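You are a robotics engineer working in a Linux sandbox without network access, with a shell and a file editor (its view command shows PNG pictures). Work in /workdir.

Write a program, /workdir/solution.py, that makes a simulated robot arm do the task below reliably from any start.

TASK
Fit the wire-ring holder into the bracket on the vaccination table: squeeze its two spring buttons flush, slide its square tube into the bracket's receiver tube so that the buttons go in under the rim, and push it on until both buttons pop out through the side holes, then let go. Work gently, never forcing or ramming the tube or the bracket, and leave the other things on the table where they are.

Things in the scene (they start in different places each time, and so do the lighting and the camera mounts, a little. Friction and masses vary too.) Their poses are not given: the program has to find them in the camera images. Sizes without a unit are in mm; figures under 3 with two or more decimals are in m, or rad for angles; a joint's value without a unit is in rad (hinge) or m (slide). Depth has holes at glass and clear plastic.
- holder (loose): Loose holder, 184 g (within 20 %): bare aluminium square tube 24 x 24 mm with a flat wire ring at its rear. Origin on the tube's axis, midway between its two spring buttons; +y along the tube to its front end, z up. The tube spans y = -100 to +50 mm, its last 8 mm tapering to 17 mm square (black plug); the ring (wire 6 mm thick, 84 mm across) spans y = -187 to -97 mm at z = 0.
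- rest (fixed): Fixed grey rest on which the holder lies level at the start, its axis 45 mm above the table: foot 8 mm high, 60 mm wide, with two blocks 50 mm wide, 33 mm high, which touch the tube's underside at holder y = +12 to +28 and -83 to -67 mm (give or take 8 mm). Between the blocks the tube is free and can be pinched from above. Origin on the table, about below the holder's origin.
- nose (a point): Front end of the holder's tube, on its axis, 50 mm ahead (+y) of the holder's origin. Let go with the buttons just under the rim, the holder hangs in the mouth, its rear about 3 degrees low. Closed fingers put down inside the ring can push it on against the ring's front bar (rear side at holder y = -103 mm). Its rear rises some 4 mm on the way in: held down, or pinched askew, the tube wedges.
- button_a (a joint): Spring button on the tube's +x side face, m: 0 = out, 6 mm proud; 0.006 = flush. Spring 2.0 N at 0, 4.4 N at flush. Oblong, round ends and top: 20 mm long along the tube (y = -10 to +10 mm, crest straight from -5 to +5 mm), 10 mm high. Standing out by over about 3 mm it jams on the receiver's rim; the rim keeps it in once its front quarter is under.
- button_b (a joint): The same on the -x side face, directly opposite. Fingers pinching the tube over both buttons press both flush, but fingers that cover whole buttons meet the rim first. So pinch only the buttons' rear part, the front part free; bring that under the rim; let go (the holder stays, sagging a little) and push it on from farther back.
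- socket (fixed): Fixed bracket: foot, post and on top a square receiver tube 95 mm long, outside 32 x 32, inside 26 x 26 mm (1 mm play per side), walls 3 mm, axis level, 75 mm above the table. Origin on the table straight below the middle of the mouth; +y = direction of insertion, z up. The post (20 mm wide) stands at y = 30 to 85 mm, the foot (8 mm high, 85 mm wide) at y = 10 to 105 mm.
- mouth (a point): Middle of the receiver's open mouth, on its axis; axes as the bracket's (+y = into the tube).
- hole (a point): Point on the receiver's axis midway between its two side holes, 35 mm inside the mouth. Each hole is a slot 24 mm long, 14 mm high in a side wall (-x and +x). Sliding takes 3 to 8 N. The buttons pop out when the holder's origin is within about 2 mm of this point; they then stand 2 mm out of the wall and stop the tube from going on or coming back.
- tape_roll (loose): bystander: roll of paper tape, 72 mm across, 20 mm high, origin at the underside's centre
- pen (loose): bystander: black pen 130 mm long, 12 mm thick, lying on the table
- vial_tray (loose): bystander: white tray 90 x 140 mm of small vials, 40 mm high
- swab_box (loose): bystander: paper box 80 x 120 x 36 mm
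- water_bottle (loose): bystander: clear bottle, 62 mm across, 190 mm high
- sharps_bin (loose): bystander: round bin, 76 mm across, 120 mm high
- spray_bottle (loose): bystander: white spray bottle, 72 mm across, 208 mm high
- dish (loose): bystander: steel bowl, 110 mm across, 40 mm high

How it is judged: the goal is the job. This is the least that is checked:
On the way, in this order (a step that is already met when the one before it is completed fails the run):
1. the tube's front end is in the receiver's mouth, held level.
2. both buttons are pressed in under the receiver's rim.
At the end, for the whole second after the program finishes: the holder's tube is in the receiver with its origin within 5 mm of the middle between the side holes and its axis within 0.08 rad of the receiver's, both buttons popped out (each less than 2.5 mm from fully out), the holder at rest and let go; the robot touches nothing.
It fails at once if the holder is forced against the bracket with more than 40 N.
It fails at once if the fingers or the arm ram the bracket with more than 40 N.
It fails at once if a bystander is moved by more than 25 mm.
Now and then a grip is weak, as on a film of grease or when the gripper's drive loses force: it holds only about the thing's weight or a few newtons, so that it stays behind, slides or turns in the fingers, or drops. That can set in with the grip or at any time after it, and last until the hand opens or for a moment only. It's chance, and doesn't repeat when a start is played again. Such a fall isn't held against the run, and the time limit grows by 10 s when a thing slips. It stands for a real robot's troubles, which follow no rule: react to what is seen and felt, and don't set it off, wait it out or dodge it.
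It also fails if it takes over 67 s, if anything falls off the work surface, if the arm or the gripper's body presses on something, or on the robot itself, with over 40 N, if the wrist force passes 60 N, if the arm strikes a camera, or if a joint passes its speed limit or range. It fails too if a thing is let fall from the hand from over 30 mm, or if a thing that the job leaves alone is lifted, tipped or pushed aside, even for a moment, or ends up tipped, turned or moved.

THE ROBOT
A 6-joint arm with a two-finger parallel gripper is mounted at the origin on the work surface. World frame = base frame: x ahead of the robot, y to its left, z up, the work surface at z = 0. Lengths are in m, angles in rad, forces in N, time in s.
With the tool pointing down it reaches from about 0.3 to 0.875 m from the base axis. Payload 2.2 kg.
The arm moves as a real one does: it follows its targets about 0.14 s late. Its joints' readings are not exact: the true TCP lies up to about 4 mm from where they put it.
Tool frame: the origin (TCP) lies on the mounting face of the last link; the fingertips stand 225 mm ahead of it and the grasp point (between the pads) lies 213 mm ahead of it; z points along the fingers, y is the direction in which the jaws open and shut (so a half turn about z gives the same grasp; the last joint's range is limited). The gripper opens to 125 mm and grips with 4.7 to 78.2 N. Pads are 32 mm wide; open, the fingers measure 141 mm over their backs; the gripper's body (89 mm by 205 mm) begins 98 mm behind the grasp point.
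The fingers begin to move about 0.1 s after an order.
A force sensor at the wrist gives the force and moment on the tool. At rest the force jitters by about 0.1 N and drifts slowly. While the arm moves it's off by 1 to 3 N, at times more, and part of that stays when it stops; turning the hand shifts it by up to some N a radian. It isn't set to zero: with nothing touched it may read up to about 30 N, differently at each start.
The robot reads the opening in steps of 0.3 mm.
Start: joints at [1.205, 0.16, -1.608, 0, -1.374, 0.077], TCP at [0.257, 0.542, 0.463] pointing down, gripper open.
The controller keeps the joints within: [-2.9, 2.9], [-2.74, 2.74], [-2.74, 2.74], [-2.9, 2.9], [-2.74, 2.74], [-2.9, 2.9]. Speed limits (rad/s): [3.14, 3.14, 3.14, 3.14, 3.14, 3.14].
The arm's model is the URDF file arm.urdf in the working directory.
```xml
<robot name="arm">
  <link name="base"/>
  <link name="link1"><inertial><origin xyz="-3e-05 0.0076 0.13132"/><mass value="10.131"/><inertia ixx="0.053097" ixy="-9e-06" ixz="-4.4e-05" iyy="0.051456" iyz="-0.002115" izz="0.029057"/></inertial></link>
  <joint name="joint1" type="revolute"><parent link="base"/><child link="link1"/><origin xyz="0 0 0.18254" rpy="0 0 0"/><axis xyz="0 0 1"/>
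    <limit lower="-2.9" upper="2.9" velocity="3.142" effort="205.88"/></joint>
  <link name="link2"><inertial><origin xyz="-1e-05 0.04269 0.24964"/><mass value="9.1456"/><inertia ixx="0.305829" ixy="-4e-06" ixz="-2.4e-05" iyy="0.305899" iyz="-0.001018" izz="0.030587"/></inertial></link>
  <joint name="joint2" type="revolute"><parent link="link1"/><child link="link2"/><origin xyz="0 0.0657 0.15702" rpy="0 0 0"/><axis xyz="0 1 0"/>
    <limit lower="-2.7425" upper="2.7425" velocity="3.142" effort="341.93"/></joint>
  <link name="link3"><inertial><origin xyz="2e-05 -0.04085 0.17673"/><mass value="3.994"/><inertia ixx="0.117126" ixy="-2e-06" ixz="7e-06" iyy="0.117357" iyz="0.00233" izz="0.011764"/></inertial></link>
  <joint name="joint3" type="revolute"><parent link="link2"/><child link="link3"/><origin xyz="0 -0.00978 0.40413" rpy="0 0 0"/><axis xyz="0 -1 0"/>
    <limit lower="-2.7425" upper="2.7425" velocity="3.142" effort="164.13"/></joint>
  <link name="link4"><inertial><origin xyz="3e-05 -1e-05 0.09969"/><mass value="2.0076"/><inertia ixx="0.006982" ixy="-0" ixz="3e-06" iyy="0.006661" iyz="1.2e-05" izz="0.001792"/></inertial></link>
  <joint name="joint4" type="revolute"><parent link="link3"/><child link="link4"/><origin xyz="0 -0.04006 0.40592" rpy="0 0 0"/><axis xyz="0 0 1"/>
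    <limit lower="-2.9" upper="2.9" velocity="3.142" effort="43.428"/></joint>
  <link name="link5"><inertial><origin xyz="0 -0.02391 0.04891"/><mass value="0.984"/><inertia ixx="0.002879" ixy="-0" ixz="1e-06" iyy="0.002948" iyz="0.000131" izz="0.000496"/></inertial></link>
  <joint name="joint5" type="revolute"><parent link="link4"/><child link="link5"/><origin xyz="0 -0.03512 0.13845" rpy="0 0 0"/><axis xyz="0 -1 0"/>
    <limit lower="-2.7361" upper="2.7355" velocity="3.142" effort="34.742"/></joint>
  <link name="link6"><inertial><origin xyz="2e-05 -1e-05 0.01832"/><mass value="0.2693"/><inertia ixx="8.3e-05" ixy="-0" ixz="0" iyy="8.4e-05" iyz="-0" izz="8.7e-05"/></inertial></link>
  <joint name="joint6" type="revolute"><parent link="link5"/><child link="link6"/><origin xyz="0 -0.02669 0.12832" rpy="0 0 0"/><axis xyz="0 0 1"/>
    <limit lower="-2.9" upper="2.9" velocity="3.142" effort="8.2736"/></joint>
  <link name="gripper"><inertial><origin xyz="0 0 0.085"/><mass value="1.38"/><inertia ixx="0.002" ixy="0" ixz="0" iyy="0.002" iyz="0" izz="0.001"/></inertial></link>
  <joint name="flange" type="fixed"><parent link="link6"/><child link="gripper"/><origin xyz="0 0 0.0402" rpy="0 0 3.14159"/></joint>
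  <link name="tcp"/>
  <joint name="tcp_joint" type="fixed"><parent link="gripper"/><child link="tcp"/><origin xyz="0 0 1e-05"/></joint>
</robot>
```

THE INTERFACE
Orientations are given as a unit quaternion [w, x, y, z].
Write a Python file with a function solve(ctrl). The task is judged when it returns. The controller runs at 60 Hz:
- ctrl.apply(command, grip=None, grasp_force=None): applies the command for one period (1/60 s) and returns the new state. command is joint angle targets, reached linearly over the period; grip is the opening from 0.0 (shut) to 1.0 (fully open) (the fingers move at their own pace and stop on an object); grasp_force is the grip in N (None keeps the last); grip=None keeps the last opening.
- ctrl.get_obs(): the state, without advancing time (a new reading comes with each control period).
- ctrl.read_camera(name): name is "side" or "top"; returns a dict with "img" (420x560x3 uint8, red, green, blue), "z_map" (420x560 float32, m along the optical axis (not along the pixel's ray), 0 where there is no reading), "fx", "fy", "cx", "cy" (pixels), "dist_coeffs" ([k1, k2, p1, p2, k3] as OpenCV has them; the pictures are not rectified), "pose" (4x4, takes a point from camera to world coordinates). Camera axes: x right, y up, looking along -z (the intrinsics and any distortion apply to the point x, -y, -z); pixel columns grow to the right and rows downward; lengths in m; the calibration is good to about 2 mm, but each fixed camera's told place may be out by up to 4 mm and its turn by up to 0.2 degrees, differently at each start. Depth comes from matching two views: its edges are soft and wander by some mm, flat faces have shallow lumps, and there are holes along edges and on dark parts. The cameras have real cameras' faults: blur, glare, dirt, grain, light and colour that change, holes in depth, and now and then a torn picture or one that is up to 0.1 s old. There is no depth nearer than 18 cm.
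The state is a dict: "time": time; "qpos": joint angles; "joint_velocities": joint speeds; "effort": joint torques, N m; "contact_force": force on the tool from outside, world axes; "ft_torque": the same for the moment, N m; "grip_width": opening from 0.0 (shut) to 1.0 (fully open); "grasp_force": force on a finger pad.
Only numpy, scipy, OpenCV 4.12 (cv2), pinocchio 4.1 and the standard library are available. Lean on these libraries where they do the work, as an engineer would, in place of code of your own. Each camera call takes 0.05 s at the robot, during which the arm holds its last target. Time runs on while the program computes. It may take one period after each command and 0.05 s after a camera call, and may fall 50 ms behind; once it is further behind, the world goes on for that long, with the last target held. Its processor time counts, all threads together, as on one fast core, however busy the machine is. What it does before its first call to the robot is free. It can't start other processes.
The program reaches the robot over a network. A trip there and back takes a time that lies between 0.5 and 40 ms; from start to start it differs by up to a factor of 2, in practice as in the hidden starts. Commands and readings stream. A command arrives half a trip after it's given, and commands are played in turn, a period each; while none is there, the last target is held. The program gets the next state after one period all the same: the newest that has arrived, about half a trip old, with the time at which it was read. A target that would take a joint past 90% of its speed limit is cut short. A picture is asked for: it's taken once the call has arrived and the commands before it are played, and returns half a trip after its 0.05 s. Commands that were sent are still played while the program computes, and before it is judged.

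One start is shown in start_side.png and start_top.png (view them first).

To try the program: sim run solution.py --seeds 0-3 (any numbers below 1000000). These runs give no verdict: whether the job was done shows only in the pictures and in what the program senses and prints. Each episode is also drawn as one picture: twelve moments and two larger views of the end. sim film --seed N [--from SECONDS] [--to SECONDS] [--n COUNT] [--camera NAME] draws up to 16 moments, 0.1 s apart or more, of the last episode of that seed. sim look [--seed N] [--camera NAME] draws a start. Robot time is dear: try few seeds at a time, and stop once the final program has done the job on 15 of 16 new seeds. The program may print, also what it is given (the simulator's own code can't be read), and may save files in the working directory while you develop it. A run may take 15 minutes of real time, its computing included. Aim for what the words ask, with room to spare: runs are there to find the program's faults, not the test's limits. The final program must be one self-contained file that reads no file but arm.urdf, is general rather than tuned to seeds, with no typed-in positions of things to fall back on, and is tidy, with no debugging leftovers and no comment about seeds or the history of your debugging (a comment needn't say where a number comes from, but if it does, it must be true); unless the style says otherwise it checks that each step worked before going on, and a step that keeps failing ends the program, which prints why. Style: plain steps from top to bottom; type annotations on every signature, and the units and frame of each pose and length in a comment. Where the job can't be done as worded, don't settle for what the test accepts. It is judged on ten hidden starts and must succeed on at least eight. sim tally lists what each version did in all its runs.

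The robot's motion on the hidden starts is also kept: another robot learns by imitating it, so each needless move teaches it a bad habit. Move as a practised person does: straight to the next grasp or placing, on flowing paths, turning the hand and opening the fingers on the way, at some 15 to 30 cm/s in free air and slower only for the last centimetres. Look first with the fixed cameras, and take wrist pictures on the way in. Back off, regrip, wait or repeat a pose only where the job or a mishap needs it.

View /workdir/start_side.png

View /workdir/start_top.png

```bash
cd /workdir; ls -la; sim --help; sim run --help; sim look --help; sim film --help; nproc; python3 -c "import matplotlib; print(matplotlib.__version__)"; cat arm.urdf | head -50
```

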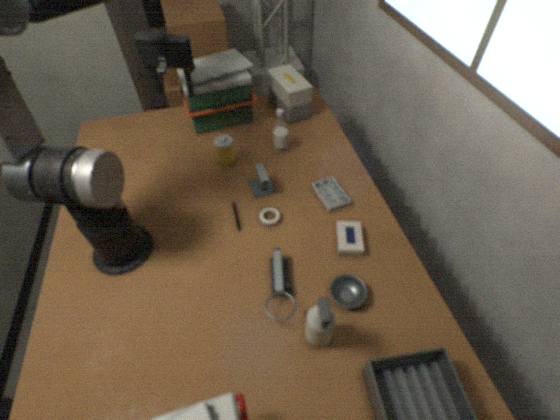

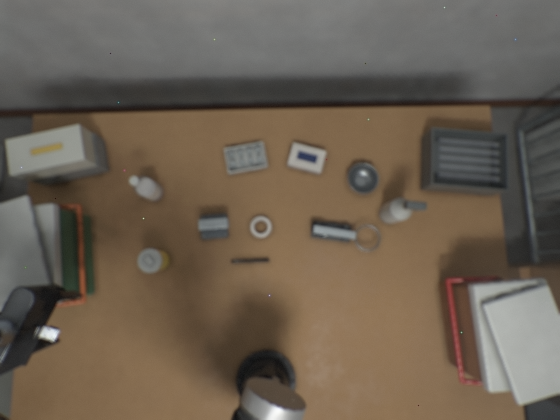

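```text
total 656
drwxr-xr-x  3 agent agent   4096 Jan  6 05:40 .
drwxr-xr-x 23 root  root    4096 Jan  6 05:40 ..
-rw-r--r--  1 agent agent   3059 Jan  1  1970 arm.urdf
drwxr-xr-x  2 agent agent   4096 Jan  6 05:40 pics
-rw-r--r--  1 agent agent 408661 Jan  1  1970 start_side.png
-rw-r--r--  1 agent agent 242239 Jan  1  1970 start_top.png
usage: sim [-h] {run,look,film,tally} ...

positional arguments:
  {run,look,film,tally}

options:
  -h, --help            show this help message and exit
usage: sim run [-h] [--seeds SEEDS] [--film] program

positional arguments:
  program

options:
  -h, --help     show this help message and exit
  --seeds SEEDS
  --film
usage: sim look [-h] [--seed SEED] [--camera CAMERA]

options:
  -h, --help       show this help message and exit
  --seed SEED
  --camera CAMERA
usage: sim film [-h] [--seed SEED] [--from START] [--to STOP] [--n N]
                [--camera CAMERA]

options:
  -h, --help       show this help message and exit
  --seed SEED
  --from START
  --to STOP
  --n N
  --camera CAMERA
4
<robot name="arm">
  <link name="base"/>
  <link name="link1"><inertial><origin xyz="-3e-05 0.0076 0.13132"/><mass value="10.131"/><inertia ixx="0.053097" ixy="-9e-06" ixz="-4.4e-05" iyy="0.051456" iyz="-0.002115" izz="0.029057"/></inertial></link>
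  <joint name="joint1" type="revolute"><parent link="base"/><child link="link1"/><origin xyz="0 0 0.18254" rpy="0 0 0"/><axis xyz="0 0 1"/>
    <limit lower="-2.9" upper="2.9" velocity="3.142" effort="205.88"/></joint>
  <link name="link2"><inertial><origin xyz="-1e-05 0.04269 0.24964"/><mass value="9.1456"/><inertia ixx="0.305829" ixy="-4e-06" ixz="-2.4e-05" iyy="0.305899" iyz="-0.001018" izz="0.030587"/></inertial></link>
  <joint name="joint2" type="revolute"><parent link="link1"/><child link="link2"/><origin xyz="0 0.0657 0.15702" rpy="0 0 0"/><axis xyz="0 1 0"/>
    <limit lower="-2.7425" upper="2.7425" velocity="3.142" effort="341.93"/></joint>
  <link name="link3"><inertial><origin xyz="2e-05 -0.04085 0.17673"/><mass value="3.994"/><inertia ixx="0.117126" ixy="-2e-06" ixz="7e-06" iyy="0.117357" iyz="0.00233" izz="0.011764"/></inertial></link>
  <joint name="joint3" type="revolute"><parent link="link2"/><child link="link3"/><origin xyz="0 -0.00978 0.40413" rpy="0 0 0"/><axis xyz="0 -1 0"/>
    <limit lower="-2.7425" upper="2.7425" velocity="3.142" effort="164.13"/></joint>
  <link name="link4"><inertial><origin xyz="3e-05 -1e-05 0.09969"/><mass value="2.0076"/><inertia ixx="0.006982" ixy="-0" ixz="3e-06" iyy="0.006661" iyz="1.2e-05" izz="0.001792"/></inertial></link>
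  <joint name="joint4" type="revolute"><parent link="link3"/><child link="link4"/><origin xyz="0 -0.04006 0.40592" rpy="0 0 0"/><axis xyz="0 0 1"/>
    <limit lower="-2.9" upper="2.9" velocity="3.142" effort="43.428"/></joint>
  <link name="link5"><inertial><origin xyz="0 -0.02391 0.04891"/><mass value="0.984"/><inertia ixx="0.002879" ixy="-0" ixz="1e-06" iyy="0.002948" iyz="0.000131" izz="0.000496"/></inertial></link>
  <joint name="joint5" type="revolute"><parent link="link4"/><child link="link5"/><origin xyz="0 -0.03512 0.13845" rpy="0 0 0"/><axis xyz="0 -1 0"/>
    <limit lower="-2.7361" upper="2.7355" velocity="3.142" effort="34.742"/></joint>
  <link name="link6"><inertial><origin xyz="2e-05 -1e-05 0.01832"/><mass value="0.2693"/><inertia ixx="8.3e-05" ixy="-0" ixz="0" iyy="8.4e-05" iyz="-0" izz="8.7e-05"/></inertial></link>
  <joint name="joint6" type="revolute"><parent link="link5"/><child link="link6"/><origin xyz="0 -0.02669 0.12832" rpy="0 0 0"/><axis xyz="0 0 1"/>
    <limit lower="-2.9" upper="2.9" velocity="3.142" effort="8.2736"/></joint>
  <link name="gripper"><inertial><origin xyz="0 0 0.085"/><mass value="1.38"/><inertia ixx="0.002" ixy="0" ixz="0" iyy="0.002" iyz="0" izz="0.001"/></inertial></link>
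  <joint name="flange" type="fixed"><parent link="link6"/><child link="gripper"/><origin xyz="0 0 0.0402" rpy="0 0 3.14159"/></joint>
  <link name="tcp"/>
  <joint name="tcp_joint" type="fixed"><parent link="gripper"/><child link="tcp"/><origin xyz="0 0 1e-05"/></joint>
</robot>
Traceback (most recent call last):
  File "<string>", line 1, in <module>
    import matplotlib; print(matplotlib.__version__)
    ^^^^^^^^^^^^^^^^^
ModuleNotFoundError: No module named 'matplotlib'
```

```bash
cd /workdir; mkdir -p data; cat > cap.py <<'E'
import numpy as np, pickle, time
def solve(ctrl):
    o=ctrl.get_obs(); print(o)
    fr={'top':[], 'side':[]}
    for i in range(8):
        for n in fr: fr[n].append(ctrl.read_camera(n))
    print(ctrl.get_obs()['time'])
    for n in fr:
        f=fr[n][0]; print(n,{k:v for k,v in f.items() if k not in('img','z_map')})
    tag='%.5f'%fr['top'][0]['pose'][0][3]
    print('tag',tag)
    pickle.dump(fr,open('data/cap_%s.pkl'%tag,'wb'))
E
sim run cap.py --seeds 0-5; ls data pics
```

```text
seed 0: ran (2.23 s)
  peaks (forces smoothed over 0.04 s; joint_speed as a share of its limit): {'wrist_N': 0.12, 'joint_speed': 0.0}
  printed:
    {'time': 0.0, 'qpos': array([ 1.20473866,  0.16012792, -1.61811728,  0.00240443, -1.37386746,
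            0.07669402]), 'joint_velocities': array([ 0.00063589,  0.00028849, -0.00129989,  0.00011669, -0.00046458,
           -0.00023167]), 'effort': array([ 9.28041347e-03, -4.41456255e+01,  3.02308190e+01, -1.82466631e+00,
           -8.58821496e-02,  4.36773435e-03]), 'contact_force': array([  6.16063107,  11.89944618, -19.93531705]), 'ft_torque': array([ 0.28078485, -0.35777256, -0.12581288]), 'grasp_force': 0.0, 'grip_width': 0.9991202815099167}
    0.9333
    top {'fx': 344.45250000000004, 'fy': 343.56, 'cx': 272.12375, 'cy': 211.46875, 'dist_coeffs': array([-0.05142,  0.05377, -0.00019,  0.00067, -0.01749]), 'pose': array([[ 1.23677691e-02,  9.86381530e-01, -1.64007667e-01,
             3.78718803e-01],
           [-9.99923327e-01,  1.23011313e-02, -1.42195828e-03,
            -4.69365877e-02],
           [ 6.14886475e-04,  1.64012679e-01,  9.86458039e-01,
             1.21265315e+00],
           [ 0.00000000e+00,  0.00000000e+00,  0.00000000e+00,
             1.00000000e+00]])}
    side {'fx': 343.6125, 'fy': 343.0525, 'cx': 283.945, 'cy': 212.02875, 'dist_coeffs': array([-5.397e-02,  6.045e-02, -7.000e-05,  4.300e-04, -1.970e-02]), 'pose': array([[ 0.96794294,  0.19461412, -0.15878229,  0.38740879],
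           [-0.2510004 ,  0.72624208, -0.63997753, -0.78928127],
           [-0.00923429,  0.65931615,  0.75180911,  0.9434365 ],
           [ 0.        ,  0.        ,  0.        ,  1.        ]])}
    tag 0.37872
seed 1: ran (2.25 s)
  peaks (forces smoothed over 0.04 s; joint_speed as a share of its limit): {'wrist_N': 0.12, 'joint_speed': 0.0}
  printed:
    {'time': 0.0, 'qpos': array([ 1.20474079,  0.16012987, -1.61812025,  0.00240231, -1.37386686,
            0.07669966]), 'joint_velocities': array([ 7.39566543e-05,  6.84609336e-04, -1.18003780e-03,  4.21066665e-04,
            1.09910043e-03,  4.77356190e-04]), 'effort': array([ 1.16199530e-02, -4.41597726e+01,  3.02361586e+01, -1.82306412e+00,
           -7.39603770e-02,  1.00989663e-02]), 'contact_force': array([  1.78824558, -11.30222753,  -5.13946162]), 'ft_torque': array([-0.11302704,  0.05457629, -0.14559416]), 'grasp_force': 0.0, 'grip_width': 0.9991202815099167}
    0.95
    top {'fx': 344.45250000000004, 'fy': 343.56, 'cx': 272.12375, 'cy': 211.46875, 'dist_coeffs': array([-0.05142,  0.05377, -0.00019,  0.00067, -0.01749]), 'pose': array([[ 0.01407347,  0.98553549, -0.16888377,  0.38055191],
           [-0.99951031,  0.01858671,  0.02517282, -0.02701558],
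           [ 0.0279477 ,  0.1684468 ,  0.98531447,  1.19612886],
           [ 0.        ,  0.        ,  0.        ,  1.        ]])}
    side {'fx': 343.6125, 'fy': 343.0525, 'cx': 283.945, 'cy': 212.02875, 'dist_coeffs': array([-5.397e-02,  6.045e-02, -7.000e-05,  4.300e-04, -1.970e-02]), 'pose': array([[ 0.97904232,  0.1548968 , -0.13222373,  0.40383118],
           [-0.20359844,  0.72886697, -0.65368235, -0.79163855],
           [-0.0048798 ,  0.66690323,  0.74512836,  0.93901866],
           [ 0.        ,  0.        ,  0.        ,  1.        ]])}
    tag 0.38055
seed 2: ran (2.24 s)
  peaks (forces smoothed over 0.04 s; joint_speed as a share of its limit): {'wrist_N': 0.12, 'joint_speed': 0.0}
  printed:
    {'time': 0.0, 'qpos': array([ 1.20474366,  0.16012994, -1.61811888,  0.00240424, -1.37386918,
            0.07670137]), 'joint_velocities': array([-2.73774021e-05,  1.77262977e-04,  3.06151136e-05,  7.48074197e-04,
            7.05358506e-04, -8.29181604e-04]), 'effort': array([ 9.31917038e-03, -4.41692825e+01,  3.02303973e+01, -1.82488138e+00,
           -8.49032121e-02, -7.71906925e-03]), 'contact_force': array([ -0.46008954,  -4.34126994, -17.09680974]), 'ft_torque': array([ 0.17140329,  0.22143837, -0.05949745]), 'grasp_force': 0.0, 'grip_width': 0.9991202815099167}
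    0.9417
    top {'fx': 344.45250000000004, 'fy': 343.56, 'cx': 272.12375, 'cy': 211.46875, 'dist_coeffs': array([-0.05142,  0.05377, -0.00019,  0.00067, -0.01749]), 'pose': array([[ 0.00263409,  0.98674867, -0.16223477,  0.37661757],
           [-0.99953964, -0.0023056 , -0.03025203, -0.05471779],
           [-0.0302252 ,  0.16223977,  0.98628834,  1.19514048],
           [ 0.        ,  0.        ,  0.        ,  1.        ]])}
    side {'fx': 343.6125, 'fy': 343.0525, 'cx': 283.945, 'cy': 212.02875, 'dist_coeffs': array([-5.397e-02,  6.045e-02, -7.000e-05,  4.300e-04, -1.970e-02]), 'pose': array([[ 0.97635002,  0.14760521, -0.15796629,  0.38827704],
           [-0.21544668,  0.72505621, -0.65412248, -0.78196059],
           [ 0.01798256,  0.6726858 ,  0.7397097 ,  0.9467873 ],
           [ 0.        ,  0.        ,  0.        ,  1.        ]])}
    tag 0.37662
seed 3: ran (2.28 s)
  peaks (forces smoothed over 0.04 s; joint_speed as a share of its limit): {'wrist_N': 0.12, 'joint_speed': 0.0}
  printed:
    {'time': 0.0, 'qpos': array([ 1.2047416 ,  0.16012956, -1.61812101,  0.00240399, -1.37386399,
            0.07669853]), 'joint_velocities': array([-1.61200225e-04,  9.47372226e-04, -3.97200910e-04,  9.09830548e-04,
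            5.24502761e-05, -6.38354646e-04]), 'effort': array([ 2.89499978e-04, -4.41852601e+01,  3.02279668e+01, -1.81277767e+00,
           -7.98122036e-02, -1.49484185e-03]), 'contact_force': array([ 5.60387749, -0.03909169,  0.49098784]), 'ft_torque': array([-0.00457837, -0.07327396, -0.03080835]), 'grasp_force': 0.0, 'grip_width': 0.9991202815099167}
    0.9833
    top {'fx': 344.45250000000004, 'fy': 343.56, 'cx': 272.12375, 'cy': 211.46875, 'dist_coeffs': array([-0.05142,  0.05377, -0.00019,  0.00067, -0.01749]), 'pose': array([[ 0.0147649 ,  0.99225073, -0.12337137,  0.40575544],
           [-0.99987594,  0.01397493, -0.00726612, -0.05835747],
           [-0.0054857 ,  0.12346335,  0.99233397,  1.22847235],
           [ 0.        ,  0.        ,  0.        ,  1.        ]])}
    side {'fx': 343.6125, 'fy': 343.0525, 'cx': 283.945, 'cy': 212.02875, 'dist_coeffs': array([-5.397e-02,  6.045e-02, -7.000e-05,  4.300e-04, -1.970e-02]), 'pose': array([[ 0.98147145,  0.13686494, -0.1340962 ,  0.40487054],
           [-0.19137612,  0.73466364, -0.6508798 , -0.78069098],
           [ 0.00943298,  0.66448275,  0.74724407,  0.93528927],
           [ 0.        ,  0.        ,  0.        ,  1.        ]])}
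    tag 0.40576
seed 4: ran (2.31 s)
  peaks (forces smoothed over 0.04 s; joint_speed as a share of its limit): {'wrist_N': 0.12, 'joint_speed': 0.0}
  printed:
    {'time': 0.0, 'qpos': array([ 1.2047413 ,  0.16012996, -1.61811948,  0.0024057 , -1.37386642,
            0.07669839]), 'joint_velocities': array([ 1.40729888e-04,  7.33787315e-04, -7.17262623e-04,  9.21675835e-05,
           -1.62075464e-04, -3.83776706e-05]), 'effort': array([ 7.43768382e-03, -4.41776533e+01,  3.02279185e+01, -1.82060305e+00,
           -9.45515618e-02, -5.85144534e-03]), 'contact_force': array([-13.92800965,  -1.14984706,  -4.22167248]), 'ft_torque': array([ 0.01499058,  0.42845684, -0.15132587]), 'grasp_force': 0.0, 'grip_width': 0.9991202815099167}
    1.0
    top {'fx': 344.45250000000004, 'fy': 343.56, 'cx': 272.12375, 'cy': 211.46875, 'dist_coeffs': array([-0.05142,  0.05377, -0.00019,  0.00067, -0.01749]), 'pose': array([[-2.57295492e-02,  9.86167979e-01, -1.63739755e-01,
             3.96831380e-01],
           [-9.99659931e-01, -2.60772343e-02,  2.60534066e-05,
            -5.59006976e-02],
           [-4.24418693e-03,  1.63684743e-01,  9.86503569e-01,
             1.22078816e+00],
           [ 0.00000000e+00,  0.00000000e+00,  0.00000000e+00,
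             1.00000000e+00]])}
    side {'fx': 343.6125, 'fy': 343.0525, 'cx': 283.945, 'cy': 212.02875, 'dist_coeffs': array([-5.397e-02,  6.045e-02, -7.000e-05,  4.300e-04, -1.970e-02]), 'pose': array([[ 0.95964943,  0.21972463, -0.17548238,  0.38046077],
           [-0.28091909,  0.72126163, -0.6331399 , -0.77946789],
           [-0.01254773,  0.65688869,  0.75388315,  0.93706776],
           [ 0.        ,  0.        ,  0.        ,  1.        ]])}
    tag 0.39683
seed 5: ran (2.27 s)
  peaks (forces smoothed over 0.04 s; joint_speed as a share of its limit): {'wrist_N': 0.12, 'joint_speed': 0.0}
  printed:
    {'time': 0.0, 'qpos': array([ 1.20474176,  0.1601277 , -1.61812003,  0.00240074, -1.37386601,
            0.07669571]), 'joint_velocities': array([ 0.00045035,  0.00139896, -0.00088229, -0.00027039,  0.00046342,
           -0.00024445]), 'effort': array([ 8.50482842e-03, -4.41974265e+01,  3.02171125e+01, -1.81563050e+00,
           -9.74471575e-02,  5.07505034e-03]), 'contact_force': array([  2.74740559, -14.00501441,  -2.72957792]), 'ft_torque': array([-0.84908014, -0.28230898,  0.58429597]), 'grasp_force': 0.0, 'grip_width': 0.9991202815099167}
    0.9667
    top {'fx': 344.45250000000004, 'fy': 343.56, 'cx': 272.12375, 'cy': 211.46875, 'dist_coeffs': array([-0.05142,  0.05377, -0.00019,  0.00067, -0.01749]), 'pose': array([[-0.00553664,  0.98801014, -0.15428971,  0.38335285],
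           [-0.99996835, -0.0045887 ,  0.00649936, -0.04731018],
           [ 0.00571344,  0.15432081,  0.98800427,  1.22788502],
           [ 0.        ,  0.        ,  0.        ,  1.        ]])}
    side {'fx': 343.6125, 'fy': 343.0525, 'cx': 283.945, 'cy': 212.02875, 'dist_coeffs': array([-5.397e-02,  6.045e-02, -7.000e-05,  4.300e-04, -1.970e-02]), 'pose': array([[ 0.97707971,  0.16455708, -0.13504147,  0.39487761],
           [-0.21265873,  0.72604064, -0.65394285, -0.79188765],
           [-0.00956532,  0.66767204,  0.74439408,  0.9561959 ],
           [ 0.        ,  0.        ,  0.        ,  1.        ]])}
    tag 0.38335
6 run
data:
cap_0.37662.pkl
cap_0.37872.pkl
cap_0.38055.pkl
cap_0.38335.pkl
cap_0.39683.pkl
cap_0.40576.pkl

pics:
```

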